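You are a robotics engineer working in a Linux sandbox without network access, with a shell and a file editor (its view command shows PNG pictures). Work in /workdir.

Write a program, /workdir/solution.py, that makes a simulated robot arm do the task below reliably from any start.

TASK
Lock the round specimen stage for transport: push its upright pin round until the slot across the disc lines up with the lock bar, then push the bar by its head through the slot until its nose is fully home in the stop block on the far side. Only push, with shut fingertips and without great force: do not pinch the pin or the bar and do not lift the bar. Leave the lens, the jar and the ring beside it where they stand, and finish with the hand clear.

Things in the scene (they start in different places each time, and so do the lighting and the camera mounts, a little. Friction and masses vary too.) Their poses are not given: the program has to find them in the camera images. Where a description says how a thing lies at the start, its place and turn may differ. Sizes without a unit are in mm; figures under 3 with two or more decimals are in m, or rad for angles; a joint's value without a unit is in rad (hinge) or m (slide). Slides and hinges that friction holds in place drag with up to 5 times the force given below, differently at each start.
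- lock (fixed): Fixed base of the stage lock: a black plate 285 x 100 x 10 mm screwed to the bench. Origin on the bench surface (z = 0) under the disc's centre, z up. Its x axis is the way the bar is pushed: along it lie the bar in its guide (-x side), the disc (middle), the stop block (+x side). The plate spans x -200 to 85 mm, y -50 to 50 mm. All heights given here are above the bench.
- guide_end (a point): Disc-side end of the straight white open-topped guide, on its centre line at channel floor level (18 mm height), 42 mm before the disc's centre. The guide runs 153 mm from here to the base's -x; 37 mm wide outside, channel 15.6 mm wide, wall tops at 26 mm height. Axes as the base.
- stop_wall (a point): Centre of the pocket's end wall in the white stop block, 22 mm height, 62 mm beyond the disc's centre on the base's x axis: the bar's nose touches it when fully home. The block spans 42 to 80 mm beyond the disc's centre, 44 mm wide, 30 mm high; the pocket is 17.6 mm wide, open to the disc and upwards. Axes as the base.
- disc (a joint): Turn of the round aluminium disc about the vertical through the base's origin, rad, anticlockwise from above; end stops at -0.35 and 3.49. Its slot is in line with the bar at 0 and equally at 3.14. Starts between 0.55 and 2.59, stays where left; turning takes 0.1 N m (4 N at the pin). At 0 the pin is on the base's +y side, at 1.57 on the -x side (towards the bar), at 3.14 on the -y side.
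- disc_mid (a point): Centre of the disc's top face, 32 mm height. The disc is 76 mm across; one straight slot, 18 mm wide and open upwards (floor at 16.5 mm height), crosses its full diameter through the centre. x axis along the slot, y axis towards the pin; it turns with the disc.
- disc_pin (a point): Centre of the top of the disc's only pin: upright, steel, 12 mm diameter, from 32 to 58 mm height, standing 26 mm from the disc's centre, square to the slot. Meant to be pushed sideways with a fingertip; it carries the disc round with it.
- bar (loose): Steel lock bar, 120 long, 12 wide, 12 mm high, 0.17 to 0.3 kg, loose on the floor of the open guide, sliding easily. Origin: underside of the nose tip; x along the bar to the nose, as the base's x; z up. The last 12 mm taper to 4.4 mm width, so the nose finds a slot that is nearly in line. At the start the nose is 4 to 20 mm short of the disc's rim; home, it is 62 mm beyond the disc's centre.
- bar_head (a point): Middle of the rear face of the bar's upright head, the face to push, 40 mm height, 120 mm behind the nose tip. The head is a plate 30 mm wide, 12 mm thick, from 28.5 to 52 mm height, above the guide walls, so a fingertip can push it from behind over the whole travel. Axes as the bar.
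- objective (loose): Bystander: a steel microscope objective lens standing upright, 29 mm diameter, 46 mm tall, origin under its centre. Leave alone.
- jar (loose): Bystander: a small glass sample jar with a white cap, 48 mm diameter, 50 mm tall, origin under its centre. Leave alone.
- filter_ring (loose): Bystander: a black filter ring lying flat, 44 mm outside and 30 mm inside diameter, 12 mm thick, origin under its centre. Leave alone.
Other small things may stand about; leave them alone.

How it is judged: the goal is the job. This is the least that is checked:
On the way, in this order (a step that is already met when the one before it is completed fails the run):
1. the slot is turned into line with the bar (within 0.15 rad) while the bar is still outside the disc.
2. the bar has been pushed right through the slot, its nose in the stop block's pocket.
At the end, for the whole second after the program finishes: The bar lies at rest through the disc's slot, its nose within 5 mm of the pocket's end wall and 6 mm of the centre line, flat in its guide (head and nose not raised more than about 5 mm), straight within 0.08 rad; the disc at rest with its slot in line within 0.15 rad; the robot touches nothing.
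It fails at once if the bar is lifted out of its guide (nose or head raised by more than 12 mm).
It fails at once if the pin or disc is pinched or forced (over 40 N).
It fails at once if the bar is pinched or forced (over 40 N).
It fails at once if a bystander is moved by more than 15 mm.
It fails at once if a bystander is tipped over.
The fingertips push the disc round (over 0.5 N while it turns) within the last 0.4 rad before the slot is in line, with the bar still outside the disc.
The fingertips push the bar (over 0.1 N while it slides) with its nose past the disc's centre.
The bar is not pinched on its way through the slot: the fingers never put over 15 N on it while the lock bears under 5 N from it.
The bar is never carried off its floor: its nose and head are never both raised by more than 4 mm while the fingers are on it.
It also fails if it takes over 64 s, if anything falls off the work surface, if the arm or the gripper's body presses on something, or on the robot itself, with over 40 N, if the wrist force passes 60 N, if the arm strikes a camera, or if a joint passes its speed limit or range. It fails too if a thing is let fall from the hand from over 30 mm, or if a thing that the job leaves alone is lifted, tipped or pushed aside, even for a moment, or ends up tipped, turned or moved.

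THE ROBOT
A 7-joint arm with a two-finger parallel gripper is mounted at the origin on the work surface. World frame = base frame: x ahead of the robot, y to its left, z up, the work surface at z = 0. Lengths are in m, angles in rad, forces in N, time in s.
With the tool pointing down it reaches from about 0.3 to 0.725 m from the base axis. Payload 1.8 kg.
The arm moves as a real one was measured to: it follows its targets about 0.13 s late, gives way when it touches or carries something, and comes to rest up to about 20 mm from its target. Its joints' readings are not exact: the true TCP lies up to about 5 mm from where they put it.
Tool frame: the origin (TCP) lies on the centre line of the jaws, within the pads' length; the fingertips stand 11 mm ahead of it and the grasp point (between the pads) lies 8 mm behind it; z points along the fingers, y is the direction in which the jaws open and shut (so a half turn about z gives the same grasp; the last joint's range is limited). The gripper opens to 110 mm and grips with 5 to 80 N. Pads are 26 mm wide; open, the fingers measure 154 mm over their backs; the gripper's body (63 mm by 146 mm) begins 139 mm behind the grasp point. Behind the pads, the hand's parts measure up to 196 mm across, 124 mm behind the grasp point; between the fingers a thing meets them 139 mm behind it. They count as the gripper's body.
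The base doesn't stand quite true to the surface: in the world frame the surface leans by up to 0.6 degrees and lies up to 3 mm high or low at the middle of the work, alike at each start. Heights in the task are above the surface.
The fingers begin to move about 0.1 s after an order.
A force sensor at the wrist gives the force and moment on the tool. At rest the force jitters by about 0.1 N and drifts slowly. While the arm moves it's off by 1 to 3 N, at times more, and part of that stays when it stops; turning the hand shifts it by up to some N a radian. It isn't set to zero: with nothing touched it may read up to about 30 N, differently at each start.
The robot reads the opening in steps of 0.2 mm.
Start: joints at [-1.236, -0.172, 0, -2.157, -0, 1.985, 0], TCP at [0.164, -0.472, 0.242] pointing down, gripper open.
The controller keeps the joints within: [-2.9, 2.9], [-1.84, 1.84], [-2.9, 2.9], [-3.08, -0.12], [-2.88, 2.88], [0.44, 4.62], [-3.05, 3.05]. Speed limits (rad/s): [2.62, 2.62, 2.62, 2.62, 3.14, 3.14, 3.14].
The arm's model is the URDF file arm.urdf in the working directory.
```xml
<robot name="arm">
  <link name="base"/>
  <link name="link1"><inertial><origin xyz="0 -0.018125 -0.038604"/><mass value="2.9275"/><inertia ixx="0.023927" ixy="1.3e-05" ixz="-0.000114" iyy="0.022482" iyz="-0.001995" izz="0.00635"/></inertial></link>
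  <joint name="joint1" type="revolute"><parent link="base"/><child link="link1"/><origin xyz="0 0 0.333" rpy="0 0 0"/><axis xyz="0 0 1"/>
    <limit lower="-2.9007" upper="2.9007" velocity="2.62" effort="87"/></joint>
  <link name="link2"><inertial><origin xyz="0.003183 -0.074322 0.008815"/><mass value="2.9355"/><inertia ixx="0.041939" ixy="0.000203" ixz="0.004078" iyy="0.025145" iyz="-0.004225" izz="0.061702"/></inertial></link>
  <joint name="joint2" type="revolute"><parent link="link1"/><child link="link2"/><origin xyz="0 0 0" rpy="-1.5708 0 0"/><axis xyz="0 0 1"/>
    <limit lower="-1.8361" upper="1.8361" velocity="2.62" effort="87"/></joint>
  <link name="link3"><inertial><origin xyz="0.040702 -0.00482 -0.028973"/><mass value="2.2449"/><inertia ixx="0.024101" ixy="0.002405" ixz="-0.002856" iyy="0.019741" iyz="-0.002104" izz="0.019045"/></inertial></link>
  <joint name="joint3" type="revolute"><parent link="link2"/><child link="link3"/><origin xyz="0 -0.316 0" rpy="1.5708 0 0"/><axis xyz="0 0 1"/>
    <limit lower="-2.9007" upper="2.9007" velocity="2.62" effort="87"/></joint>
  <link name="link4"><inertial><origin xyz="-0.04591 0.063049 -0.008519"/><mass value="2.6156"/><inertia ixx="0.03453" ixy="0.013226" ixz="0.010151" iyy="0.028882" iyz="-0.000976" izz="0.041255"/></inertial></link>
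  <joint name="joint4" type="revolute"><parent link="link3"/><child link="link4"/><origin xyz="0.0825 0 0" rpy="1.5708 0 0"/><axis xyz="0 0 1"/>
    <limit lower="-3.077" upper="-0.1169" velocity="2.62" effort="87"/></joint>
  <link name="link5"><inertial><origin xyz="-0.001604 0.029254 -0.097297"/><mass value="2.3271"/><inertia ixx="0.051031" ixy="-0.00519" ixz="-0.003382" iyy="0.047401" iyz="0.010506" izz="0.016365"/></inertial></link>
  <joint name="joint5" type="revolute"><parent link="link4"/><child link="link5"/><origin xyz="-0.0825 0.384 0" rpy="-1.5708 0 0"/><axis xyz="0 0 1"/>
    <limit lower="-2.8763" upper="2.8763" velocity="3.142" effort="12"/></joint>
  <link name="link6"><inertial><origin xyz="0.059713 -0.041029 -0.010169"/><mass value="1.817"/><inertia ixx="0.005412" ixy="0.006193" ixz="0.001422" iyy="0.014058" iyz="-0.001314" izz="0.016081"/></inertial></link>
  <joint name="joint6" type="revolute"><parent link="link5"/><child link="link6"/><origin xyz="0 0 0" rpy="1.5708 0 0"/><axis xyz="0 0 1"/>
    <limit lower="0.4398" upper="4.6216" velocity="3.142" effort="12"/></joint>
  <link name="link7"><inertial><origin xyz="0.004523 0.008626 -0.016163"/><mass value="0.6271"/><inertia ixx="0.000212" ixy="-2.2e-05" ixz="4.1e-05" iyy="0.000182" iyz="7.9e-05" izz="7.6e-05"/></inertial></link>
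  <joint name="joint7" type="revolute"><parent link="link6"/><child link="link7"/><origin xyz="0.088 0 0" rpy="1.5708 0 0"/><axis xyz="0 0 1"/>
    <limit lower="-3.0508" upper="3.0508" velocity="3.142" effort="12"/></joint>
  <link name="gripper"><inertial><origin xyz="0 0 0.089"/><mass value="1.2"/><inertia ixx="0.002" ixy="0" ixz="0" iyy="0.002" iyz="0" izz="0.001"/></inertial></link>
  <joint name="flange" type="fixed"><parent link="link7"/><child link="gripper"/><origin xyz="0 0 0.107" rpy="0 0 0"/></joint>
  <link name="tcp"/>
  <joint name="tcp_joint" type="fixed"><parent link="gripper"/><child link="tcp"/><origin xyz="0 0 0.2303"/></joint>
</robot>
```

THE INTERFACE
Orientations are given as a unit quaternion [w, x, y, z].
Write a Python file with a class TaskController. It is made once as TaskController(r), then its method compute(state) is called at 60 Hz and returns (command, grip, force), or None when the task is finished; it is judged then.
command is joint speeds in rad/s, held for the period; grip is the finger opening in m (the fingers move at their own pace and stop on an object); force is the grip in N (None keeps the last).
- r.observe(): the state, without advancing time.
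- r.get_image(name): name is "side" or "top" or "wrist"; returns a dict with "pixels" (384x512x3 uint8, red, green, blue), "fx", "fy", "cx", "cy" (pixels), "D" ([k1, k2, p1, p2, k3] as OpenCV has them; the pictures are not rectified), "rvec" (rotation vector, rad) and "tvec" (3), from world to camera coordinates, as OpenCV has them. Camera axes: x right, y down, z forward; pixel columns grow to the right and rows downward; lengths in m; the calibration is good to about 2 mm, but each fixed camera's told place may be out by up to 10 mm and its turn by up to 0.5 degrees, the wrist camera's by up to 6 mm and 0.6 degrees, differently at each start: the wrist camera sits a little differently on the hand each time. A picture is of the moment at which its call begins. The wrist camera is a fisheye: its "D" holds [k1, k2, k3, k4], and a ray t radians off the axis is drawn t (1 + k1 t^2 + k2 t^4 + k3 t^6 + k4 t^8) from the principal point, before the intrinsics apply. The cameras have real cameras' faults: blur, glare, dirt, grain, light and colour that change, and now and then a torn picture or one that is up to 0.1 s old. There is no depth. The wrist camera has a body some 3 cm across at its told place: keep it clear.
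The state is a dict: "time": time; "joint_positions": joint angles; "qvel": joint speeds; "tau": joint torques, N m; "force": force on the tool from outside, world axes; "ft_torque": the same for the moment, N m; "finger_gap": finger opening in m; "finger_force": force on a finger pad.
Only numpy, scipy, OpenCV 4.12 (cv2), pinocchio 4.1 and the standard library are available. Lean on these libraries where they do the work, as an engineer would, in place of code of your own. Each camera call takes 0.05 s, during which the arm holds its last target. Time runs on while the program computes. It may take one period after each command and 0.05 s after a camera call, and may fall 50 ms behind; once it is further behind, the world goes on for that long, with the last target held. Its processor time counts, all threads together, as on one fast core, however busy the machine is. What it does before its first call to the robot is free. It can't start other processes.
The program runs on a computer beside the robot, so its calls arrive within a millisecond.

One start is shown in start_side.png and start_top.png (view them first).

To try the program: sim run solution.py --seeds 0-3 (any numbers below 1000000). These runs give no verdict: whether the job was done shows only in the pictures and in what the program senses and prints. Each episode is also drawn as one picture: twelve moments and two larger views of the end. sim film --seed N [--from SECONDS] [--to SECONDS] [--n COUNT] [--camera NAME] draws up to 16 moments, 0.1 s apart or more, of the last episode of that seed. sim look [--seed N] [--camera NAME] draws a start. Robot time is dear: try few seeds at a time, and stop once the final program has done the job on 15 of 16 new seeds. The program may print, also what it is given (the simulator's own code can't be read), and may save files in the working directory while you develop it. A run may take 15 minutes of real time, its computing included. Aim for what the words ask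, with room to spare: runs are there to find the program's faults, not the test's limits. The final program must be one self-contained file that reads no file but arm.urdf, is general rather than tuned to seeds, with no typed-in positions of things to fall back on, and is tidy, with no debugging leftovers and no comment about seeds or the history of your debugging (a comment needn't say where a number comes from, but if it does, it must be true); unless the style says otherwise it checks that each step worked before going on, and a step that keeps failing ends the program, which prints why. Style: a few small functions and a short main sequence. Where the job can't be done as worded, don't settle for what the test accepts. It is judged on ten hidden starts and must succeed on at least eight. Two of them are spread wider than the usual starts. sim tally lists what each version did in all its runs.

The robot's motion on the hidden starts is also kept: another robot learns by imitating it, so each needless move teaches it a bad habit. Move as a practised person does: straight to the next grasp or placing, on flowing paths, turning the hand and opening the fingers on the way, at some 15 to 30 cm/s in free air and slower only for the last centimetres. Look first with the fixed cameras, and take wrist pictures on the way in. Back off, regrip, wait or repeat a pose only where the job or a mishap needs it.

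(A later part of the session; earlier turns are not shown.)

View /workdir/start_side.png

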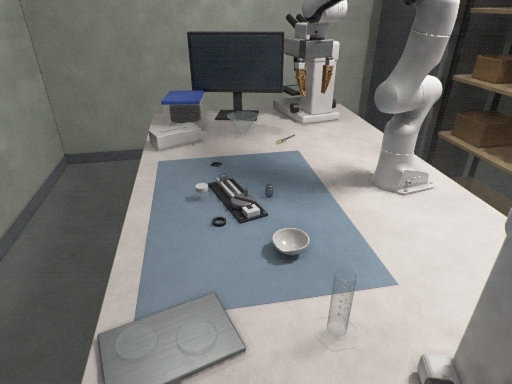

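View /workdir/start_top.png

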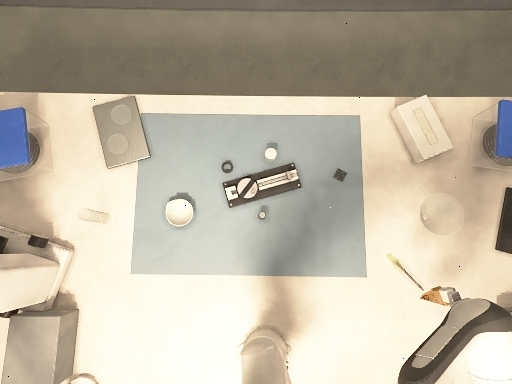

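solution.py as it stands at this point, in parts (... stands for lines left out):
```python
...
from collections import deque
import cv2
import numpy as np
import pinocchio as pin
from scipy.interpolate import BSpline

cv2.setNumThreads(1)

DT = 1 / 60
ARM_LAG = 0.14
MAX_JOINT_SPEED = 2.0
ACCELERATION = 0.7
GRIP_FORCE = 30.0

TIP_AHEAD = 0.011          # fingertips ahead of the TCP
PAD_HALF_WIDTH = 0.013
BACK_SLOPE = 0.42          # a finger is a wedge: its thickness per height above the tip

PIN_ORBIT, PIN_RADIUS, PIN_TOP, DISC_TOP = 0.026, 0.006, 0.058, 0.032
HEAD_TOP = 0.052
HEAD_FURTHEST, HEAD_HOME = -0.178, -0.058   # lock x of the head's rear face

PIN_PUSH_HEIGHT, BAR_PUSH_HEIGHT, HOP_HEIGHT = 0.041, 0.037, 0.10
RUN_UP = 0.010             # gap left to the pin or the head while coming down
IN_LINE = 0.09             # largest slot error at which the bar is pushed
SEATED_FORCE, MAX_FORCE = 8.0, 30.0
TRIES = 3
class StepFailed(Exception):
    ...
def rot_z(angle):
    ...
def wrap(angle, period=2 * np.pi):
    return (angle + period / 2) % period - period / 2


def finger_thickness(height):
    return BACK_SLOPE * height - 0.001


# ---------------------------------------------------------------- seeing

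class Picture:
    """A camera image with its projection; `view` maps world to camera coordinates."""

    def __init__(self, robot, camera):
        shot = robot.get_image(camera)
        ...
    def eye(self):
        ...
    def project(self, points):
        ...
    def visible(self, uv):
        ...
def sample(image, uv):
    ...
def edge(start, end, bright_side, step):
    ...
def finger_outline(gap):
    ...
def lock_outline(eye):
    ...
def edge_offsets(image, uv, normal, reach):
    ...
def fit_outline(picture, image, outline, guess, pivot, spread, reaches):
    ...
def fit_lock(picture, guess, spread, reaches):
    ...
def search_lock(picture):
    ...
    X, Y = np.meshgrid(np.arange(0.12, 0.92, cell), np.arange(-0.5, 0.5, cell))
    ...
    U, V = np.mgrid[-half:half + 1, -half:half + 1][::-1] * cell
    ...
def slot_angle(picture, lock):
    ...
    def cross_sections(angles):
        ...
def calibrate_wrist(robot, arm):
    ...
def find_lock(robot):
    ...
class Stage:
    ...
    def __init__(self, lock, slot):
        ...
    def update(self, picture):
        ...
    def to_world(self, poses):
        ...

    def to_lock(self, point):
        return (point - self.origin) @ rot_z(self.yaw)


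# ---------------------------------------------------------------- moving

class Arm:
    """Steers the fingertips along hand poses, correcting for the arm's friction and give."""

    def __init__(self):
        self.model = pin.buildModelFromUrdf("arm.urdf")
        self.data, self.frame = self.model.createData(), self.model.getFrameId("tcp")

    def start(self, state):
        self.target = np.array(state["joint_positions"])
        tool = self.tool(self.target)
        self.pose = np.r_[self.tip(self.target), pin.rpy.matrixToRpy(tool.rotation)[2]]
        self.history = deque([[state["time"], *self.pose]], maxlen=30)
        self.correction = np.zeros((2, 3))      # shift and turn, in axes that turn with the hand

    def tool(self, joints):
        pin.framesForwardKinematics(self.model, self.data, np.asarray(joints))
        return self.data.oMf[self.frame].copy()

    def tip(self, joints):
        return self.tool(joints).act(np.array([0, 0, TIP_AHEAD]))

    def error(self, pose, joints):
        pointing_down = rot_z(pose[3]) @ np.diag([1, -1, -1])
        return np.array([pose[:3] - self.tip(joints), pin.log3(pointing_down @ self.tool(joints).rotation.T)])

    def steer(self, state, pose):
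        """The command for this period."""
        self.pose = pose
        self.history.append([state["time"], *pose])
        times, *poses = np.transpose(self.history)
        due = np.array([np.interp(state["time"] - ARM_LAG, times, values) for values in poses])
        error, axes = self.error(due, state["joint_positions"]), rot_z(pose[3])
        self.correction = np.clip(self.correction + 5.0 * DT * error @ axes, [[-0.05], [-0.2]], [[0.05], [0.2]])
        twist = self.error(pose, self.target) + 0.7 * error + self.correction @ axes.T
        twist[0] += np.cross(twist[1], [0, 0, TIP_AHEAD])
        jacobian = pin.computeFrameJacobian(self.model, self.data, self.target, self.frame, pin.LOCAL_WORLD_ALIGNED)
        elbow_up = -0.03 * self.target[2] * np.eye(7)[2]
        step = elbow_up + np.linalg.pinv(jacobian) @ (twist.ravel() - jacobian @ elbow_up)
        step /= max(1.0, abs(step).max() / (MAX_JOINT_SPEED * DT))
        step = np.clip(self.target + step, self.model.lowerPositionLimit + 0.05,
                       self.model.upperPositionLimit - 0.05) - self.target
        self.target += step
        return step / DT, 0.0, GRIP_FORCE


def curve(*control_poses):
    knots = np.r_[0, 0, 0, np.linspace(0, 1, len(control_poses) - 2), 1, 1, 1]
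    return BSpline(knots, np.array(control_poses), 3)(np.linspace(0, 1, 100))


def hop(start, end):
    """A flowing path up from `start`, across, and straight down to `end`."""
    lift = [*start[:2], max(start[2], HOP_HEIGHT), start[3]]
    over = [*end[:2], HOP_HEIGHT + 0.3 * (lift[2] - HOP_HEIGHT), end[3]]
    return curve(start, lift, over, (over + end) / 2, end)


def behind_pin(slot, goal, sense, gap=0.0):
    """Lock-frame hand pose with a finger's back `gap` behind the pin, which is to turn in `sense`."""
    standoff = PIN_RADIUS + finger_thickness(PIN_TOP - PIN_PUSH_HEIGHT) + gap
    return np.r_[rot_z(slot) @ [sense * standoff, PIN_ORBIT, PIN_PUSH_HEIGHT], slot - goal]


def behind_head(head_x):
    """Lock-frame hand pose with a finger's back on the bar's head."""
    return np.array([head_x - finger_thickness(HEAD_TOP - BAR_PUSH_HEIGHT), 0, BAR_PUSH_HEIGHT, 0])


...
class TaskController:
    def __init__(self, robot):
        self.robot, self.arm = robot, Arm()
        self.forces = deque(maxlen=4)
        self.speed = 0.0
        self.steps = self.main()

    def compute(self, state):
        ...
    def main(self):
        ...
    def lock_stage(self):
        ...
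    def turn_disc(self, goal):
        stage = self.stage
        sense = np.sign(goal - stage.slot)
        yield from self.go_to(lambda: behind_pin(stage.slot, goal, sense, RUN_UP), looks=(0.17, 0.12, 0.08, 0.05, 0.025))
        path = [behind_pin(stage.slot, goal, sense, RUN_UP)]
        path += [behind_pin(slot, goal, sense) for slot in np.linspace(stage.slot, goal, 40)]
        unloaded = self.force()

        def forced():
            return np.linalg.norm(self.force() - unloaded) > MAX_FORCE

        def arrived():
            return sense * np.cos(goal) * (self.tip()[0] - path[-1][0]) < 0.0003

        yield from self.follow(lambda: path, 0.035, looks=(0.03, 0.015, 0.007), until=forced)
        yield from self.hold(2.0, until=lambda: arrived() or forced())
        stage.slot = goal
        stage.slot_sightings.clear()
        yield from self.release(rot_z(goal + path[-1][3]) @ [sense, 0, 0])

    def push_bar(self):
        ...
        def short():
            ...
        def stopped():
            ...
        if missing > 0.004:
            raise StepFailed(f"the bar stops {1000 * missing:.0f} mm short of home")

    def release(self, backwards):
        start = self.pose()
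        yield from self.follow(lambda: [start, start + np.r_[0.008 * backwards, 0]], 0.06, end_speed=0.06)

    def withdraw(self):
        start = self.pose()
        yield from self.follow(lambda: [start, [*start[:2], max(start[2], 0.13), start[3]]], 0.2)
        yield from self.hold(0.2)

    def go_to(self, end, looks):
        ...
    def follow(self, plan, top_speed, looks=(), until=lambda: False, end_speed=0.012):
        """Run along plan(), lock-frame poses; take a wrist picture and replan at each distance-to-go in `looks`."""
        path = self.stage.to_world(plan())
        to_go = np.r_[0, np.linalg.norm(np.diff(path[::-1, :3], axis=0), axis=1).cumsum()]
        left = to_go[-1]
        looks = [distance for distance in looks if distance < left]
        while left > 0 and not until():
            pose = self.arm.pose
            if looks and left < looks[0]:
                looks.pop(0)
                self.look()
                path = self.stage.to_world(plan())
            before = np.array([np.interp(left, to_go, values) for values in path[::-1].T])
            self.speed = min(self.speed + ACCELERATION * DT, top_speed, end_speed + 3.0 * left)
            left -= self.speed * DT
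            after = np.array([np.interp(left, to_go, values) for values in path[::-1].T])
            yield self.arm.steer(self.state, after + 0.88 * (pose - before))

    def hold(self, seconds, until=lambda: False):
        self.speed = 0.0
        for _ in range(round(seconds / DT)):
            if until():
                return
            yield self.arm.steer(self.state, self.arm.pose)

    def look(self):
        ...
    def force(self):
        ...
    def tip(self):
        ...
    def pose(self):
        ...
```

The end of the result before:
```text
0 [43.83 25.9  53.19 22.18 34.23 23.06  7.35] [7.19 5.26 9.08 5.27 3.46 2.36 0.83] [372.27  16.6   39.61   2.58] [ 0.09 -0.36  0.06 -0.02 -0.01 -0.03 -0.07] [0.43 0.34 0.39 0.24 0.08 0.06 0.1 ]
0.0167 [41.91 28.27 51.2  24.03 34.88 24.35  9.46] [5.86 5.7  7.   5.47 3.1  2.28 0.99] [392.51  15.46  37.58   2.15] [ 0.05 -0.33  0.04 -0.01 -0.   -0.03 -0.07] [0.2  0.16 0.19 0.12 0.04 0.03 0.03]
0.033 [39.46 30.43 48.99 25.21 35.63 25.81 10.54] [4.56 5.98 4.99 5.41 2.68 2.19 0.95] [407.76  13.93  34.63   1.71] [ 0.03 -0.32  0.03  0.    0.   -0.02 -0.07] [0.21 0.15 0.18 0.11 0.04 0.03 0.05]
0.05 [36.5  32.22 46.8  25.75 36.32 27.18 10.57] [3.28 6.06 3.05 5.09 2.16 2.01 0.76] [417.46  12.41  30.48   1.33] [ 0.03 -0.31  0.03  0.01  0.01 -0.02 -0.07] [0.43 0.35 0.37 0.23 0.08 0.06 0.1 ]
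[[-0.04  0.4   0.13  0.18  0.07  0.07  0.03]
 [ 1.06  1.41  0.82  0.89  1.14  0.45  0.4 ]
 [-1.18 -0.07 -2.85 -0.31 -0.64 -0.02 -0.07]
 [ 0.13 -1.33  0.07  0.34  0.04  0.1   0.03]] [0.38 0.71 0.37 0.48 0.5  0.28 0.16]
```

```bash
cd /workdir; python3 - <<'E'
s=open('solution.py').read()
a=s.index("class Arm:");b=s.index("def curve(")
s=s[:a]+'''class Arm:
    """Steers the fingertips along hand poses, making up for the arm's friction and give."""

    def __init__(self):
        self.model = pin.buildModelFromUrdf("arm.urdf")
        self.data = self.model.createData()

    def start(self, state):
        self.planned = np.array(state["joint_positions"])     # joints that put the hand at self.pose
        self.target = self.planned.copy()                     # joints as commanded so far
        self.pose = np.r_[self.tip(self.planned), pin.rpy.matrixToRpy(self.tool(self.planned).rotation)[2]]
        self.history = deque([[state["time"], *self.pose]], maxlen=30)
        self.trim = np.zeros((2, 3))      # summed shift and turn errors, in axes that turn with the hand
        self.torque = np.zeros(7)         # smoothed torque expected from friction and contact
        self.last_error = np.zeros((2, 3))
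        self.error_rate = np.zeros((2, 3))

    def tool(self, joints):
        pin.framesForwardKinematics(self.model, self.data, np.asarray(joints))
        return self.data.oMf[self.model.getFrameId("tcp")].copy()

    def tip(self, joints):
        return self.tool(joints).act(np.array([0, 0, TIP_AHEAD]))

    def jacobian(self, joints, frame):
        return pin.computeFrameJacobian(self.model, self.data, np.asarray(joints), self.model.getFrameId(frame),
                                        pin.LOCAL_WORLD_ALIGNED)

    def error(self, pose, joints):
        pointing_down = rot_z(pose[3]) @ np.diag([1, -1, -1])
        return np.array([pose[:3] - self.tip(joints), pin.log3(pointing_down @ self.tool(joints).rotation.T)])

    def steer(self, state, pose, load=np.zeros(3)):
        """The command for this period; `load` is the contact force on the fingertips."""
        joints = state["joint_positions"]
        at_tip = self.jacobian(self.planned, "tcp")
        at_tip[:3] += pin.skew(np.array([0, 0, TIP_AHEAD])) @ at_tip[3:]
        inverse = np.linalg.pinv(at_tip)
        elbow_up = -0.03 * self.planned[2] * np.eye(7)[2]
        advance = elbow_up + inverse @ (self.error(pose, self.planned).ravel() - at_tip @ elbow_up)
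        self.planned, self.pose = self.planned + advance, pose

        self.history.append([state["time"], *pose])
        times, *poses = np.transpose(self.history)
        error = self.error([np.mean(np.interp(state["time"] - ARM_LAG * np.linspace(0.5, 1.5, 5), times, values)) for values in poses], joints)
        self.error_rate += 0.4 * ((error - self.last_error) / DT - self.error_rate)
        self.last_error, axes = error, rot_z(pose[3])
        self.trim = np.clip(self.trim + KI * DT * error @ axes, [[-0.04], [-0.15]], [[0.04], [0.15]])
        feedback = KP * error + KD * self.error_rate + self.trim @ axes.T

        torque = FF * JOINT_FRICTION * np.tanh(advance / DT / 0.02) - ALPHA * at_tip[:3].T @ load
        self.torque += 0.25 * (torque - self.torque)
        at_flange = self.jacobian(joints, "gripper")
        stiffness = np.diag(JOINT_STIFFNESS) + at_flange.T * FLANGE_STIFFNESS @ at_flange
        wanted = self.planned + inverse @ feedback.ravel() + np.linalg.solve(stiffness, self.torque)
        step = np.clip(wanted, self.model.lowerPositionLimit + 0.05, self.model.upperPositionLimit - 0.05) - self.target
        step /= max(1.0, abs(step).max() / (MAX_JOINT_SPEED * DT))
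        self.target += step
        return step / DT, 0.0, GRIP_FORCE


'''+s[b:]
s=s.replace('''GRIP_FORCE = 30.0
''','''GRIP_FORCE = 30.0
# The arm as a spring between its target and its joints, fitted to its torque readings.
JOINT_STIFFNESS = np.array([40, 30, 50, 25, 35, 25, 10.0])
FLANGE_STIFFNESS = np.array([400, 400, 400, 15, 15, 15.0])
JOINT_FRICTION = np.array([1.0, 1.3, 0.8, 0.9, 1.0, 0.45, 0.4])
KP, KI, KD, FF, ALPHA = 0.6, 4.0, 0.08, 0.8, 0.75
''')
s=s.replace("PIN_RADIUS + finger_thickness(PIN_TOP - PIN_PUSH_HEIGHT)","PIN_RADIUS + reach_at(PIN_TOP - PIN_PUSH_HEIGHT)").replace("head_x - finger_thickness(","head_x - reach_at(")
s=s.replace('''# ---------------------------------------------------------------- seeing''','''def reach_at(height):
    """How far from the hand's axis a finger's back touches an edge `height` above the tip."""
    return finger_thickness(height) + 0.0017


# ---------------------------------------------------------------- seeing''')
a=s.index("        path = [behind_pin(stage.slot, goal, sense, RUN_UP)]");b=s.index("    def withdraw")
s=s[:a]+'''        self.unloaded = self.force()
        slot = stage.slot
        left = abs(goal - slot) * PIN_ORBIT + RUN_UP      # path still to be ordered
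        looks = [0.02, 0.012, 0.006]
        for _ in range(round(6.0 / DT)):
            touching = self.angle_at_finger(sense)
            slot += 0.3 * sense * max(0.0, sense * (touching - slot))
            to_go = sense * (goal - touching) * PIN_ORBIT
            if to_go < 0.0004 or np.linalg.norm(self.load()) > MAX_FORCE:
                break
            if looks and to_go < looks[0]:
                looks.pop(0)
                self.look()
            self.speed = min(self.speed + ACCELERATION * DT, 0.03, 0.008 + 2.0 * max(left, 0))
            left = max(left - self.speed * DT, min(left, to_go - 0.008), -0.0005)
            # The hand turns with the disc as it really stands; only the push runs ahead.
            ahead = slot + sense * min(0.15, abs(goal - slot))
            pose = behind_pin(ahead, goal, sense, left - sense * (goal - ahead) * PIN_ORBIT)
            yield self.steer_from(stage.to_world(pose))
        stage.slot = touching
        stage.slot_sightings.clear()
        yield from self.release(rot_z(slot) @ [sense, 0, 0])

    def steer_from(self, pose):
        return self.arm.steer(self.state, self.arm.pose + 0.3 * (pose - self.arm.pose), self.load())

    def finger_line(self, top):
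        """Lock-frame point of the hand's axis at height `top`, and the reach of the fingers' backs there."""
        tip = self.tip()
        axis = self.arm.tool(self.state["joint_positions"]).rotation[:, 2] @ rot_z(self.stage.yaw)
        return tip - axis * (top - tip[2]), reach_at(top - tip[2])

    def angle_at_finger(self, sense):
        """The disc angle at which the pin just touches the finger's back."""
        centre, reach = self.finger_line(PIN_TOP)
        across = self.arm.tool(self.state["joint_positions"]).rotation[:, 1] @ rot_z(self.stage.yaw)
        facing = self.facing + wrap(np.arctan2(across[1], across[0]) - self.facing, np.pi)
        offset = (centre @ rot_z(facing))[0] - sense * (reach + PIN_RADIUS)
        return facing - np.arcsin(np.clip(offset / PIN_ORBIT, -1, 1))

    def push_bar(self):
        path = [behind_head(HEAD_FURTHEST - RUN_UP), behind_head(HEAD_HOME + 0.006)]
        self.unloaded = self.force()

        def short():
            centre, reach = self.finger_line(HEAD_TOP)
            return HEAD_HOME - centre[0] - reach

        def stopped():
            resistance = -self.load() @ rot_z(self.stage.yaw)[:, 0]
            return resistance > (SEATED_FORCE if short() < 0.004 else 25.0)

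        yield from self.follow(lambda: path, 0.08, looks=(0.07, 0.04), until=stopped)
        yield from self.hold(2.0, until=stopped)
        missing = short()
        yield from self.release(np.array([-1, 0, 0]))
        if missing > 0.004:
            raise StepFailed(f"the bar stops {1000 * missing:.0f} mm short of home")

    def release(self, backwards):
        start, end = self.pose(), np.r_[self.tip() + 0.006 * backwards, self.pose()[3]]
        self.unloaded = None
        for share in np.linspace(0, 1, 13)[1:]:
            self.arm.trim *= 0.8
            yield self.arm.steer(self.state, self.stage.to_world(start + share * (end - start)))
        self.speed = 0.04

    def load(self):
        return np.zeros(3) if self.unloaded is None else self.force() - self.unloaded

'''+s[b:]
s=s.replace("            touching = self.angle_at","            self.facing = slot\n            touching = self.angle_at")
s=s.replace("after + 0.88 * (pose - before))","after + 0.88 * (pose - before), self.load())").replace("self.arm.steer(self.state, self.arm.pose)","self.arm.steer(self.state, self.arm.pose, self.load())")
s=s.replace("        self.speed = 0.0\n        self.steps","        self.speed, self.unloaded = 0.0, None\n        self.steps").replace("deque(maxlen=4)","deque(maxlen=2)")
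open('solution.py','w').write(s)
E
cat > lsim.py <<'E'
import solution as S, numpy as np, pinocchio as pin, sys
from collections import deque
np.set_printoptions(precision=1,suppress=True,linewidth=200)
M=pin.buildModelFromUrdf('arm.urdf');D=M.createData();FL=M.getFrameId('gripper');TC=M.getFrameId('tcp');H=1/960
class W:
    def __init__(s,th,tq,org,yaw,mu,seed=0):
        s.q=np.array([-1.236,-.172,0,-2.157,0,1.985,0.]);s.v=np.zeros(7);s.qt=s.q.copy();s.buf=deque([s.q.copy()]*24,24);s.t=0
        s.th=th;s.w=0;s.tq=tq;s.o=np.array(org);s.L=S.rot_z(yaw);s.F=np.zeros(3);s.rng=np.random.default_rng(seed);s.mu=mu;s.ft=np.zeros(3);s.bar=-.17;s.nf=np.zeros(3);s.z=np.zeros(7);s.Fm=0
    def observe(s):
        return dict(time=s.t,joint_positions=s.q+s.rng.normal(0,2e-5,7),qvel=s.v.copy(),force=s.F+s.nf)
    def run(s,cmd,n):
        for _ in range(n):
            s.qt=s.qt+cmd*H;s.buf.append(s.qt);e=s.buf[0]-s.q
            J=pin.computeFrameJacobian(M,D,s.q,FL,pin.LOCAL_WORLD_ALIGNED);pin.framesForwardKinematics(M,D,s.q);T=D.oMf[TC];fl=D.oMf[FL].translation
            tau=S.JOINT_STIFFNESS*e-np.array([4,6,5,5,3,2,1])*s.v+J.T@(S.FLANGE_STIFFNESS*(J@e)-np.array([37,37,37,2,2,2])*(J@s.v))
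            s.z=np.clip(s.z+s.v*H/3e-4,-1,1);tau-=np.array([1.06,1.41,.82,.89,1.14,.45,.4])*s.z
            R=s.L.T@T.rotation;tip=s.L.T@(T.translation+.011*T.rotation[:,2]-s.o);s.tip=tip;F=np.zeros(3);tq=0
            c=np.array([-.026*np.sin(s.th),.026*np.cos(s.th),.058]);loc=R.T@(c-tip);sd=np.sign(loc[1]);pen=.006+.42*-loc[2]+.0007-abs(loc[1])
            if pen>0 and loc[2]<0 and abs(loc[0])<.014:
                n_=R@np.array([0,-sd,-.42])/1.085;cp=c+.006*sd*-R[:,1];tw=J@s.v;r=s.L@cp+s.o-fl
                vr=s.L.T@(tw[:3]+np.cross(tw[3:],r))-s.w*np.array([-cp[1],cp[0],0]);N=max(0,3e4*pen-60*vr@n_)
                s.ft=s.ft-2e4*H*vr;s.ft-=n_*(s.ft@n_);s.ft*=min(1,s.mu*N/(np.linalg.norm(s.ft)+1e-9));F=N*n_+s.ft;tq=-(cp[0]*F[1]-cp[1]*F[0])
                tau+=J.T@np.r_[s.L@F,np.cross(r,s.L@F)]
            else: s.ft*=0
            h=.052-tip[2];x=tip[0]-R[0,2]*h+.42*h+.0007
            if h>0 and abs(tip[1])<.02 and s.bar<x<s.bar+.008:
                s.bar=min(max(s.bar,x-1/3e4),-.058);F=3e4*(x-s.bar)*np.array([-1,0,.25]);tau+=J.T@np.r_[s.L@F,np.cross(s.L@tip+s.o-fl,s.L@F)]
            w=s.w+tq*H/5e-4;s.w=np.sign(w)*max(0,abs(w)-s.tq*H/5e-4);s.th+=s.w*H
            s.F+=.1*(s.L@F-s.F);s.Fm=max(s.Fm,np.linalg.norm(s.F))
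            Mm=pin.crba(M,D,s.q);Mm=np.triu(Mm)+np.triu(Mm,1).T+np.diag([.1,.3,.1,.18,.07,.07,.03])
            s.v=s.v+H*np.linalg.solve(Mm,tau-pin.nonLinearEffects(M,D,s.q,s.v)+pin.computeGeneralizedGravity(M,D,s.q));s.q=s.q+H*s.v;s.t+=H
        s.nf=.7*s.nf+s.rng.normal(0,.35,3)
def run(th,tq,org=(.55,.05,0),yaw=1.5,mu=.4,vb=0):
    w=W(th,tq,org,yaw,mu);S.find_lock=lambda r:(pin.SE3(S.rot_z(yaw),np.array(org)+[.008,-.008,0]),th);S.calibrate_wrist=lambda *a:None
    class C(S.TaskController):
        def look(s):
            w.run(np.zeros(7),48);s.stage.origin=np.array(org,float);s.stage.slot=w.th;s.stage.slot_sightings.append(w.th);s.stage.sightings.extend([0]*3);s.state=w.observe()
    c=C(w);i=0;last=None;out='';P=[]
    while True:
        o=c.compute(w.observe())
        if o is None: break
        g=c.steps;ph=[]
        while g is not None: ph.append(g.gi_code.co_name);g=g.gi_yieldfrom
        ph='/'.join(ph[2:4]) or 'end';w.run(o[0],16);i+=1;P.append(w.tip)
        if ph!=last: out+=f' {ph[:4]}{ph.split("/")[-1][:3]}@{w.t:.1f}'+(f'({np.round((w.tip-c.pose()[:3])*1e3,1)})' if last and 'go_to' in last else '');last=ph
        if vb and i%vb==0: print(f'{w.t:.2f} {ph:22s}',w.tip*1e3,(w.tip-c.pose()[:3])*1e3,w.L.T@w.F,'th %.3f hand %.3f'%(w.th,c.pose()[3]),c.arm.trim[0]*1e3,'bar %.1f'%(w.bar*1e3))
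    return f'th0 {th} tq {tq} mu {mu} end {S.wrap(w.th,np.pi):.3f} bar {w.bar*1e3:.1f} F {w.Fm:.1f} T {w.t:.1f} acc {np.sqrt((np.diff(P,2,axis=0)**2).sum(1).mean())*3600:.2f}'+out
CASES=[(1.55,.5,(.55,.05,0),1.5,.4),(1.6,.1,(.63,0,0),2.,.4),(.55,.5,(.45,.1,0),1.1,.9),(2.59,.1,(.5,.1,0),1.2,.9),(2.,.5,(.6,.1,0),1.9,.3),(1.1,.3,(.6,.0,0),1.2,.6),(.12,.4,(.6,.0,0),1.2,.6),(-.12,.2,(.6,.0,0),1.2,.6)]
def one(a):
    kw,c=a
    for k,v in kw.items(): setattr(S,k,v)
    return run(*c)
if __name__=='__main__':
    if sys.argv[1].isdigit(): print(run(*CASES[int(sys.argv[1])],vb=6))
    else:
        from multiprocessing import Pool
        for a in sys.argv[1:]:
            print(a);print('\n'.join(Pool(4).map(one,[(eval(f'dict({a})'),c) for c in CASES])))
E
export OMP_NUM_THREADS=1 OPENBLAS_NUM_THREADS=1; time python3 lsim.py 0; python3 lsim.py KP=.6
```

```text
0.10 turn_disc/go_to        [-548.   347.7  231.1] [-10.5  -6.3   0.6] [0. 0. 0.] th 1.550 hand -1.148 [-0. -0.  0.] bar -170.0
0.20 turn_disc/go_to        [-547.   346.5  230.8] [-18.4  -1.    1.8] [0. 0. 0.] th 1.550 hand -1.101 [-0.2  0.1 -0. ] bar -170.0
0.30 turn_disc/go_to        [-541.6  341.9  229. ] [-27.4   5.1   2.7] [0. 0. 0.] th 1.550 hand -1.025 [-0.8  1.  -0. ] bar -170.0
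0.40 turn_disc/go_to        [-529.7  331.6  226.2] [-35.4   9.5   3.6] [0. 0. 0.] th 1.550 hand -0.920 [-1.9  2.4  0.2] bar -170.0
0.50 turn_disc/go_to        [-510.6  316.4  222.9] [-38.6  10.7   4.4] [0. 0. 0.] th 1.550 hand -0.802 [-3.2  3.7  0.4] bar -170.0
0.60 turn_disc/go_to        [-487.1  299.4  219.4] [-37.3  10.2   5.2] [0. 0. 0.] th 1.550 hand -0.685 [-4.5  4.3  0.6] bar -170.0
0.70 turn_disc/go_to        [-462.3  283.   215.7] [-34.8  10.2   5.8] [0. 0. 0.] th 1.550 hand -0.567 [-5.4  4.3  0.6] bar -170.0
0.80 turn_disc/go_to        [-438.7  267.7  211.8] [-33.4  11.4   6.3] [0. 0. 0.] th 1.550 hand -0.450 [-5.6  3.7  0.3] bar -170.0
0.90 turn_disc/go_to        [-416.3  252.6  207.6] [-33.3  12.7   6.4] [0. 0. 0.] th 1.550 hand -0.332 [-5.3  3.  -0.1] bar -170.0
1.00 turn_disc/go_to        [-394.3  236.9  203. ] [-33.6  13.4   6.3] [0. 0. 0.] th 1.550 hand -0.215 [-4.7  2.5 -0.4] bar -170.0
1.10 turn_disc/go_to        [-372.5  220.8  198.2] [-34.   13.7   6. ] [0. 0. 0.] th 1.550 hand -0.098 [-3.9  2.  -0.7] bar -170.0
1.20 turn_disc/go_to        [-350.8  204.3  193.3] [-34.5  13.6   5.7] [0. 0. 0.] th 1.550 hand 0.020 [-3.2  1.7 -0.7] bar -170.0
1.30 turn_disc/go_to        [-328.7  188.6  189.4] [-34.6  14.3   6.6] [0. 0. 0.] th 1.550 hand 0.137 [-2.4  1.5 -0.8] bar -170.0
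1.40 turn_disc/go_to        [-307.1  172.3  186. ] [-35.1  14.4   8. ] [0. 0. 0.] th 1.550 hand 0.254 [-1.4  1.1 -1.4] bar -170.0
1.50 turn_disc/go_to        [-285.4  156.3  180.6] [-35.7  14.8   7.5] [0. 0. 0.] th 1.550 hand 0.371 [-0.4  1.  -2.1] bar -170.0
1.60 turn_disc/go_to        [-263.1  140.5  174.7] [-35.5  15.3   6.7] [0. 0. 0.] th 1.550 hand 0.488 [ 0.9  0.6 -2.5] bar -170.0
1.70 turn_disc/go_to        [-240.8  123.5  169.7] [-35.4  14.7   6.8] [0. 0. 0.] th 1.550 hand 0.605 [ 2.1  0.1 -2.6] bar -170.0
1.80 turn_disc/go_to        [-218.   106.5  164.6] [-34.6  14.    7.1] [0. 0. 0.] th 1.550 hand 0.722 [ 3.  -0.5 -2.8] bar -170.0
1.90 turn_disc/go_to        [-194.8   89.7  159.2] [-33.5  13.4   7.5] [0. 0. 0.] th 1.550 hand 0.838 [ 3.3 -1.3 -3. ] bar -170.0
2.00 turn_disc/go_to        [-172.8   73.3  153.5] [-33.4  13.3   8. ] [0. 0. 0.] th 1.550 hand 0.954 [ 3.3 -2.1 -3.1] bar -170.0
2.10 turn_disc/go_to        [-150.8   57.   147.6] [-33.3  13.1   8.8] [0. 0. 0.] th 1.550 hand 1.070 [ 3.2 -2.9 -3.3] bar -170.0
2.25 turn_disc/go_to        [-121.2   35.8  137.8] [-21.9  11.9   6.6] [0. 0. 0.] th 1.550 hand 1.184 [ 2.7 -3.6 -3.4] bar -170.0
2.40 turn_disc/go_to        [-94.5  20.6 128.4] [-18.4  10.3   6.3] [0. 0. 0.] th 1.550 hand 1.297 [ 2.  -3.7 -2.9] bar -170.0
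2.50 turn_disc/go_to        [-75.9  11.8 122.5] [-21.1  15.6  12. ] [0. 0. 0.] th 1.550 hand 1.404 [ 2.2 -4.  -2.9] bar -170.0
2.65 turn_disc/go_to        [-52.1  -3.1 111. ] [-12.6  11.3  14.1] [0. 0. 0.] th 1.550 hand 1.483 [ 1.6 -4.5 -3.4] bar -170.0
2.80 turn_disc/go_to        [-36.  -16.   94.4] [-4.5  3.9 11.2] [0. 0. 0.] th 1.550 hand 1.525 [ 1.  -4.8 -3.9] bar -170.0
2.90 turn_disc/go_to        [-29.5 -20.5  82.8] [-1.3  1.7 11.3] [0. 0. 0.] th 1.550 hand 1.542 [ 0.  -4.6 -3.7] bar -170.0
3.05 turn_disc/go_to        [-26.5 -23.2  67.5] [ 0.5 -0.2  5.1] [0. 0. 0.] th 1.550 hand 1.547 [-0.9 -4.2 -2.9] bar -170.0
3.15 turn_disc/go_to        [-26.  -24.3  60.9] [ 0.7 -1.1  5.2] [0. 0. 0.] th 1.550 hand 1.549 [-1.4 -3.8 -2. ] bar -170.0
3.25 turn_disc/go_to        [-26.  -25.1  56.1] [ 0.5 -1.9  5.3] [0. 0. 0.] th 1.550 hand 1.550 [-1.8 -3.1 -1.2] bar -170.0
3.35 turn_disc/go_to        [-26.5 -25.2  51.8] [-0.  -2.   4.7] [0. 0. 0.] th 1.550 hand 1.550 [-2.  -2.3 -1. ] bar -170.0
3.45 turn_disc/go_to        [-27.  -24.8  47.8] [-0.5 -1.5  3.3] [0. 0. 0.] th 1.550 hand 1.550 [-2.  -1.6 -0.9] bar -170.0
3.55 turn_disc/go_to        [-27.5 -24.6  44.9] [-1.  -1.3  2.4] [0. 0. 0.] th 1.550 hand 1.550 [-1.7 -1.  -0.8] bar -170.0
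3.65 turn_disc/go_to        [-28.  -24.6  43. ] [-1.5 -1.3  2. ] [0. 0. 0.] th 1.550 hand 1.550 [-1.2 -0.5 -0.8] bar -170.0
3.75 turn_disc              [-27.9 -24.   42. ] [ 1.5 -2.4  1. ] [0. 0. 0.] th 1.550 hand 1.425 [-0.6 -0.  -0.9] bar -170.0
3.85 turn_disc              [-29.3 -23.7  40.9] [ 0.2 -5.  -0.1] [0. 0. 0.] th 1.550 hand 1.403 [-0.4  0.4 -1. ] bar -170.0
3.95 turn_disc              [-30.1 -22.   39.8] [-1.  -6.3 -1.2] [0. 0. 0.] th 1.550 hand 1.400 [-0.3  1.4 -0.7] bar -170.0
4.05 turn_disc              [-29.5 -18.1  39.8] [-0.9 -5.3 -1.2] [0. 0. 0.] th 1.550 hand 1.400 [-0.2  2.3 -0.2] bar -170.0
4.15 turn_disc              [-28.1 -14.5  40.7] [-0.  -4.6 -0.3] [0. 0. 0.] th 1.550 hand 1.400 [-0.4  2.8  0.1] bar -170.0
4.25 turn_disc              [-27.9 -12.8  42. ] [-0.3 -5.9  1. ] [-0.3 -2.4  0.1] th 1.550 hand 1.399 [-0.6  3.2  0.1] bar -170.0
4.35 turn_disc              [-28.1 -12.3  43.1] [-0.8 -7.   2.1] [-0.5 -5.1  0.2] th 1.550 hand 1.398 [-0.9  4.5 -0.5] bar -170.0
4.45 turn_disc              [-28.1 -12.   43.6] [-0.8 -7.   2.6] [-1.3 -8.7  0.3] th 1.550 hand 1.395 [-1.   6.6 -1.5] bar -170.0
4.55 turn_disc              [-28.1 -11.9  43.6] [-0.8 -7.   2.6] [ -2.1 -11.3   2. ] th 1.550 hand 1.391 [-1.2  9.3 -2.5] bar -170.0
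4.65 turn_disc              [-28.1 -11.8  43.6] [-0.8 -7.   2.6] [ -3.  -13.3   3. ] th 1.550 hand 1.388 [-1.3 12.  -3.5] bar -170.0
4.75 turn_disc              [-28.1 -11.8  43.5] [-0.8 -7.1  2.5] [ -3.5 -15.6   4.4] th 1.550 hand 1.384 [-1.5 14.8 -4.6] bar -170.0
4.85 turn_disc              [-28.2 -11.7  43.4] [-0.8 -7.1  2.4] [ -3.5 -18.    5.9] th 1.550 hand 1.380 [-1.7 17.6 -5.5] bar -170.0
4.95 turn_disc              [-28.2 -11.5  43.3] [-0.9 -7.   2.3] [ -3.7 -19.2   8.3] th 1.543 hand 1.376 [-1.9 20.4 -6.5] bar -170.0
5.05 turn_disc              [-28.4 -10.3  43.2] [-1.  -6.5  2.2] [ -4.2 -19.2  10.6] th 1.500 hand 1.360 [-2.1 23.  -7.4] bar -170.0
5.15 turn_disc              [-28.7  -7.4  43.1] [-1.3 -5.5  2.1] [ -5.9 -19.1  12. ] th 1.393 hand 1.306 [-2.1 25.1 -8.3] bar -170.0
5.25 turn_disc              [-28.8  -3.3  43. ] [-1.3 -4.4  2. ] [ -8.5 -18.4  14.5] th 1.242 hand 1.196 [-1.8 26.1 -9.1] bar -170.0
5.35 turn_disc              [-28.5   1.3  42.8] [-1.  -3.1  1.8] [-11.3 -17.1  17.3] th 1.075 hand 1.047 [-1.4 26.4 -9.8] bar -170.0
5.45 turn_disc              [-27.7   5.7  42.6] [-0.6 -2.2  1.6] [-13.6 -15.4  17.6] th 0.916 hand 0.884 [ -0.8  26.1 -10.6] bar -170.0
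5.60 turn_disc              [-24.5  12.2  40.9] [ 2.   0.7 -0.1] [-14.8 -13.3  18.5] th 0.623 hand 0.710 [ -0.3  25.2 -11. ] bar -170.0
5.75 turn_disc              [-22.1  16.2  39.6] [ 3.9  0.1 -1.4] [-16.3 -11.   18.7] th 0.434 hand 0.459 [  0.3  23.2 -10.7] bar -170.0
5.85 turn_disc              [-21.8  17.7  39.6] [ 2.5 -2.2 -1.4] [-17.1  -9.4  18. ] th 0.395 hand 0.287 [  0.7  21.2 -10.2] bar -170.0
5.95 turn_disc              [-21.6  19.3  39.5] [ 0.3 -2.4 -1.5] [-18.6  -6.5  18.9] th 0.363 hand 0.220 [ 0.8 19.7 -9.6] bar -170.0
6.05 turn_disc              [-19.2  21.8  39.6] [ 0.7 -1.3 -1.4] [-19.   -4.3  17.7] th 0.241 hand 0.157 [ 0.7 18.5 -9. ] bar -170.0
6.20 turn_disc              [-14.9  24.4  39.6] [ 3.3 -1.1 -1.4] [-19.1  -2.   17.2] th 0.061 hand 0.031 [ 1.  16.7 -8.5] bar -170.0
6.30 turn_disc/release      [-14.4  25.2  39.9] [ 4.2 -0.1 -0.7] [-13.    0.9  11.9] th 0.028 hand 0.015 [ 0.6  5.6 -3.1] bar -170.0
6.40 turn_disc/release      [-14.8  25.1  39.8] [ 5.2  0.5 -0. ] [-2.1  0.5  1.7] th 0.028 hand 0.015 [ 0.1  0.6 -0.6] bar -170.0
6.50 go_to/follow           [-15.3  25.1  39.8] [ 5.4  0.7 -4.4] [-0.  0.  0.] th 0.028 hand 0.015 [-0.  -1.2 -0.1] bar -170.0
6.60 go_to/follow           [-18.2  23.8  41.1] [  5.   -0.2 -15.5] [-0.  0.  0.] th 0.028 hand 0.015 [-0.1 -2.6  0.2] bar -170.0
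6.70 go_to/follow           [-22.1  24.2  47.4] [ 11.4   1.6 -25.8] [-0.  0.  0.] th 0.028 hand 0.014 [-0.2 -3.2  1.8] bar -170.0
6.80 go_to/follow           [-28.9  22.7  63.1] [ 26.7   3.1 -24. ] [-0.  0.  0.] th 0.028 hand 0.012 [-0.2 -3.7  4.5] bar -170.0
6.90 go_to/follow           [-45.4  19.5  83.1] [ 37.    3.7 -10.8] [-0.  0.  0.] th 0.028 hand 0.010 [-0.4 -5.3  6. ] bar -170.0
7.05 go_to/follow           [-89.2  14.2 100.6] [20.8  2.3  4.8] [-0.  0.  0.] th 0.028 hand 0.007 [-0.8 -6.8  4.9] bar -170.0
7.15 go_to/follow           [-114.    12.6  100.7] [23.7  4.5  6.6] [-0.  0.  0.] th 0.028 hand 0.005 [-0.9 -5.7  2.5] bar -170.0
7.30 go_to/follow           [-141.8   10.    97.2] [21.3  5.6  7.6] [-0.  0.  0.] th 0.028 hand 0.003 [-0.2 -4.6  0.8] bar -170.0
7.40 go_to/follow           [-161.1    7.2   93.9] [19.7  5.2 11.6] [-0.  0.  0.] th 0.028 hand 0.001 [ 0.8 -4.2 -0.7] bar -170.0
7.55 go_to/follow           [-184.7    3.8   84. ] [ 5.6  3.1 12.1] [-0.  0.  0.] th 0.028 hand 0.000 [ 1.5 -2.8 -1.9] bar -170.0
7.65 go_to/follow           [-192.7    2.2   75.2] [ 1.   2.  13.2] [-0.  0.  0.] th 0.028 hand 0.000 [ 2.1 -1.  -2.6] bar -170.0
7.80 go_to/follow           [-196.6    1.4   60.2] [-2.   1.3  5.8] [-0.  0.  0.] th 0.028 hand 0.000 [ 2.7  0.5 -2.8] bar -170.0
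7.90 go_to/follow           [-196.9    0.7   52.6] [-2.   0.7  3.8] [-0.  0.  0.] th 0.028 hand 0.000 [ 3.   1.6 -2.3] bar -170.0
8.00 go_to/follow           [-196.2    0.2   48.1] [-1.3  0.2  3.5] [-0.  0.  0.] th 0.028 hand 0.000 [ 3.2  2.4 -1.2] bar -170.0
8.10 go_to/follow           [-195.8   -0.6   45.2] [-0.8 -0.6  3.7] [-0.  0.  0.] th 0.028 hand 0.000 [ 3.1  2.8 -0.7] bar -170.0
8.20 go_to/follow           [-195.9   -1.1   42.5] [-0.9 -1.1  3.3] [-0.  0.  0.] th 0.028 hand 0.000 [ 2.8  3.1 -0.7] bar -170.0
8.30 go_to/follow           [-195.9   -1.4   40.1] [-0.9 -1.4  2.5] [-0.  0.  0.] th 0.028 hand 0.000 [ 2.3  3.5 -0.8] bar -170.0
8.40 push_bar/follow        [-195.7   -1.4   38.3] [-2.5 -1.4  1.3] [-0.  0.  0.] th 0.028 hand 0.000 [ 1.8  3.8 -0.9] bar -170.0
8.50 push_bar/follow        [-194.4   -0.8   37.5] [-8.7 -0.8  0.5] [-0.  0.  0.] th 0.028 hand 0.000 [ 1.3  4.1 -1.1] bar -170.0
8.60 push_bar/follow        [-189.3   -0.9   36.4] [-11.6  -0.9  -0.6] [-0.  0.  0.] th 0.028 hand 0.000 [ 1.   4.7 -1.1] bar -170.0
8.70 push_bar/follow        [-180.4   -1.6   36.2] [-10.7  -1.6  -0.8] [-0.  0.  0.] th 0.028 hand 0.000 [ 0.5  5.3 -0.7] bar -170.0
8.80 push_bar/follow        [-171.1   -1.5   36.4] [-9.4 -1.5 -0.6] [-1.   0.   0.2] th 0.028 hand 0.000 [-0.1  5.3 -0.4] bar -163.9
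8.90 push_bar/follow        [-162.7   -1.1   36.7] [-9.  -1.1 -0.3] [-1.   0.   0.2] th 0.028 hand 0.000 [-0.7  5.  -0.3] bar -155.7
9.00 push_bar/follow        [-154.2   -0.4   36.7] [-8.5 -0.4 -0.3] [-1.   0.   0.2] th 0.028 hand 0.000 [-1.   4.5 -0.1] bar -147.2
9.10 push_bar/follow        [-145.4   -0.4   36.9] [-7.7 -0.4 -0.1] [-1.  -0.   0.2] th 0.028 hand 0.000 [-1.1  3.8 -0. ] bar -138.5
9.20 push_bar/follow        [-137.    -0.6   37. ] [-7.3 -0.6 -0. ] [-1.  -0.   0.2] th 0.028 hand 0.000 [-1.3  2.8 -0. ] bar -130.2
9.35 push_bar/follow        [-126.2   -1.1   36.9] [-4.5 -1.1 -0.1] [-1.  -0.   0.2] th 0.028 hand 0.000 [-1.7  1.7  0. ] bar -119.4
9.45 push_bar/follow        [-121.2   -1.    36.9] [-7.5 -1.  -0.1] [-1.  -0.   0.2] th 0.028 hand 0.000 [-2.1  0.6  0.1] bar -114.3
9.55 push_bar/follow        [-115.5   -1.    36.8] [-9.8 -1.  -0.2] [-1.  -0.   0.2] th 0.028 hand 0.000 [-2.5  0.1  0.1] bar -108.6
9.65 push_bar/follow        [-107.5   -1.1   36.7] [-9.8 -1.1 -0.3] [-1.  -0.   0.2] th 0.028 hand 0.000 [-2.9  0.2  0.2] bar -100.4
9.80 push_bar/follow        [-95.4  -0.8  36.3] [-5.7 -0.8 -0.7] [-1.  -0.   0.2] th 0.028 hand 0.000 [-3.3 -0.4  0.4] bar -88.2
9.90 push_bar/follow        [-90.5  -0.8  36.3] [-8.8 -0.8 -0.7] [-1.  -0.   0.2] th 0.028 hand 0.000 [-3.6 -1.1  0.7] bar -83.3
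10.00 push_bar/follow        [-84.2  -0.7  36.2] [-9.6 -0.7 -0.8] [-1.  -0.   0.2] th 0.028 hand 0.000 [-3.9 -1.2  1. ] bar -77.0
10.10 push_bar/follow        [-76.   -0.8  36.4] [-6.5 -0.8 -0.6] [-1.  -0.   0.2] th 0.028 hand 0.000 [-4.2 -1.1  1.3] bar -68.8
10.20 push_bar/follow        [-69.1  -0.6  36.5] [-3.5 -0.6 -0.5] [-1.  -0.   0.3] th 0.028 hand 0.000 [-4.5 -1.5  1.5] bar -62.0
10.30 push_bar/follow        [-65.1  -0.2  36.3] [-2.3 -0.2 -0.7] [-1.9  0.   0.5] th 0.028 hand 0.000 [-4.7 -2.2  1.8] bar -58.0
10.40 push_bar/follow        [-64.9  -0.5  36.8] [-4.2 -0.5 -0.2] [-5.2 -0.   1.3] th 0.028 hand 0.000 [-4.8 -2.2  2. ] bar -58.0
10.50 push_bar/follow        [-64.7  -0.7  37.2] [-5.5 -0.7  0.2] [-7.1 -0.   1.8] th 0.028 hand 0.000 [-5.1 -1.3  2. ] bar -58.0
10.60 push_bar/release       [-64.5  -0.8  37.5] [-2.6 -0.6  0.4] [-9.6  0.   2.4] th 0.028 hand 0.000 [-2.8  0.5  0.9] bar -58.0
10.70 push_bar/release       [-64.8  -0.8  37.4] [ 2.9 -0.2  0.1] [-2.6  0.   0.7] th 0.028 hand 0.000 [-0.9  1.3  0.1] bar -58.0
10.80 follow                 [-65.6  -0.9  37.4] [ 5.  -0.1 -3.1] [-0. -0.  0.] th 0.028 hand 0.000 [-0.7  1.3 -0. ] bar -58.0
10.90 follow                 [-68.9  -1.   38.3] [  1.7  -0.3 -13.8] [-0.  0.  0.] th 0.028 hand 0.000 [-0.8  0.8  0.1] bar -58.0
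11.00 follow                 [-71.   -0.3  43.9] [ -0.4   0.5 -26.5] [-0. -0.  0.] th 0.028 hand 0.000 [-0.8  0.6  1.5] bar -58.0
11.10 follow                 [-70.8  -1.   59.2] [ -0.2  -0.3 -28. ] [-0. -0.  0.] th 0.028 hand 0.000 [-0.7  0.8  4. ] bar -58.0
11.20 follow                 [-71.4  -1.9  80.8] [ -0.8  -1.2 -18.8] [-0.  0.  0.] th 0.028 hand 0.000 [-1.  1.  6.] bar -58.0
11.30 follow                 [-71.4  -1.5 100.2] [-0.8 -0.7 -8.5] [-0. -0.  0.] th 0.028 hand 0.000 [-1.4  1.3  5.8] bar -58.0
11.40 follow                 [-71.6  -0.2 112.3] [-1.   0.5 -3.1] [-0.  0.  0.] th 0.028 hand 0.000 [-1.5  1.7  3.8] bar -58.0
11.50 follow                 [-71.4   0.4 118.1] [-0.8  1.2 -2.2] [-0.  0.  0.] th 0.028 hand 0.000 [-1.2  2.   1.6] bar -58.0
11.60 follow                 [-71.3   0.1 121.2] [-0.7  0.8 -2.8] [-0.  0.  0.] th 0.028 hand 0.000 [-0.7  2.3  0.3] bar -58.0
11.70 follow                 [-71.   -0.4 123.3] [-0.4  0.3 -3.3] [-0.  0.  0.] th 0.028 hand 0.000 [-0.5  2.6 -0.2] bar -58.0
11.80 follow                 [-70.9  -0.8 125.3] [-0.3 -0.  -3.3] [-0.  0.  0.] th 0.028 hand 0.000 [-0.4  2.7 -0.1] bar -58.0
11.90 follow                 [-70.8  -0.9 127.1] [-0.2 -0.2 -2.9] [-0.  0.  0.] th 0.028 hand 0.000 [-0.5  2.8  0.2] bar -58.0
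12.00 hold                   [-70.7  -1.3 128.4] [-0.1 -0.5 -1.6] [-0.  0.  0.] th 0.028 hand 0.000 [-0.5  2.9  0.6] bar -58.0
12.10 hold                   [-70.7  -1.2 128.4] [-0.1 -0.5 -1.6] [-0.  0.  0.] th 0.028 hand 0.000 [-0.8  2.9  1.2] bar -58.0
th0 1.55 tq 0.5 mu 0.4 end 0.028 bar -58.0 F 27.5 T 12.1 acc 6.44 turngo_@0.0 turntur@3.7([-0.4 -1.4  1.6]) turnrel@6.2 go_tfol@6.4 pushfol@8.4([-1.2 -1.4  1.8]) pushhol@10.6 pushrel@10.6 follfol@10.8 holdhol@11.9
KP=.6
th0 1.55 tq 0.5 mu 0.4 end 0.028 bar -58.0 F 27.5 T 12.1 acc 6.44 turngo_@0.0 turntur@3.7([-0.4 -1.4  1.6]) turnrel@6.2 go_tfol@6.4 pushfol@8.4([-1.2 -1.4  1.8]) pushhol@10.6 pushrel@10.6 follfol@10.8 holdhol@11.9
th0 1.6 tq 0.1 mu 0.4 end -0.018 bar -58.0 F 9.3 T 11.9 acc 6.41 turngo_@0.0 turntur@3.6([-0.2 -0.2  1.9]) turnrel@6.1 go_tfol@6.3 pushfol@8.2([-0.7 -1.8  1.9]) pushhol@10.4 pushrel@10.4 follfol@10.6 holdhol@11.7
th0 0.55 tq 0.5 mu 0.9 end 0.022 bar -58.0 F 24.5 T 11.9 acc 6.61 turngo_@0.0 turntur@3.5([ 1.  -1.6  1.5]) turnrel@6.2 go_tfol@6.4 pushfol@8.3([-0.6 -0.6  1.3]) pushrel@10.4 follfol@10.6 holdhol@11.8
th0 2.59 tq 0.1 mu 0.9 end -0.010 bar -58.0 F 10.9 T 10.8 acc 6.75 turngo_@0.0 turntur@3.6([1.3 0.5 1.8]) turnrel@5.0 go_tfol@5.2 pushfol@7.1([-0.7  0.6  1.1]) pushrel@9.3 follfol@9.5 holdhol@10.6
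th0 2.0 tq 0.5 mu 0.3 end -0.010 bar -58.0 F 20.2 T 12.1 acc 6.43 turngo_@0.0 turntur@3.8([-0.3 -0.1  1.9]) turnrel@6.2 go_tfol@6.4 pushfol@8.3([-0.2 -1.7  1.9]) pushhol@10.5 pushrel@10.5 follfol@10.7 holdhol@11.9
th0 1.1 tq 0.3 mu 0.6 end 0.028 bar -58.0 F 20.7 T 11.7 acc 6.55 turngo_@0.0 turntur@3.6([-0.  -2.   1.6]) turnrel@5.9 go_tfol@6.1 pushfol@8.0([-0.4 -0.5  1.6]) pushhol@10.2 pushrel@10.2 follfol@10.4 holdhol@11.6
th0 0.12 tq 0.4 mu 0.6 end 0.013 bar -58.0 F 16.9 T 11.4 acc 6.57 turngo_@0.0 turntur@3.6([-1.3 -2.3  1.2]) turnrel@5.5 go_tfol@5.7 pushfol@7.6([ 0.2 -0.4  1.6]) pushhol@9.8 pushrel@9.9 follfol@10.1 holdhol@11.2
th0 -0.12 tq 0.2 mu 0.6 end -0.010 bar -58.0 F 10.5 T 11.3 acc 6.43 turngo_@0.0 turntur@3.8([-0.7 -2.1  1.2]) turnrel@5.3 go_tfol@5.5 pushfol@7.6([ 0.3 -0.5  1.5]) pushhol@9.8 pushrel@9.8 follfol@10.0 holdhol@11.1

real	0m9.571s
user	0m8.202s
sys	0m0.589s
```

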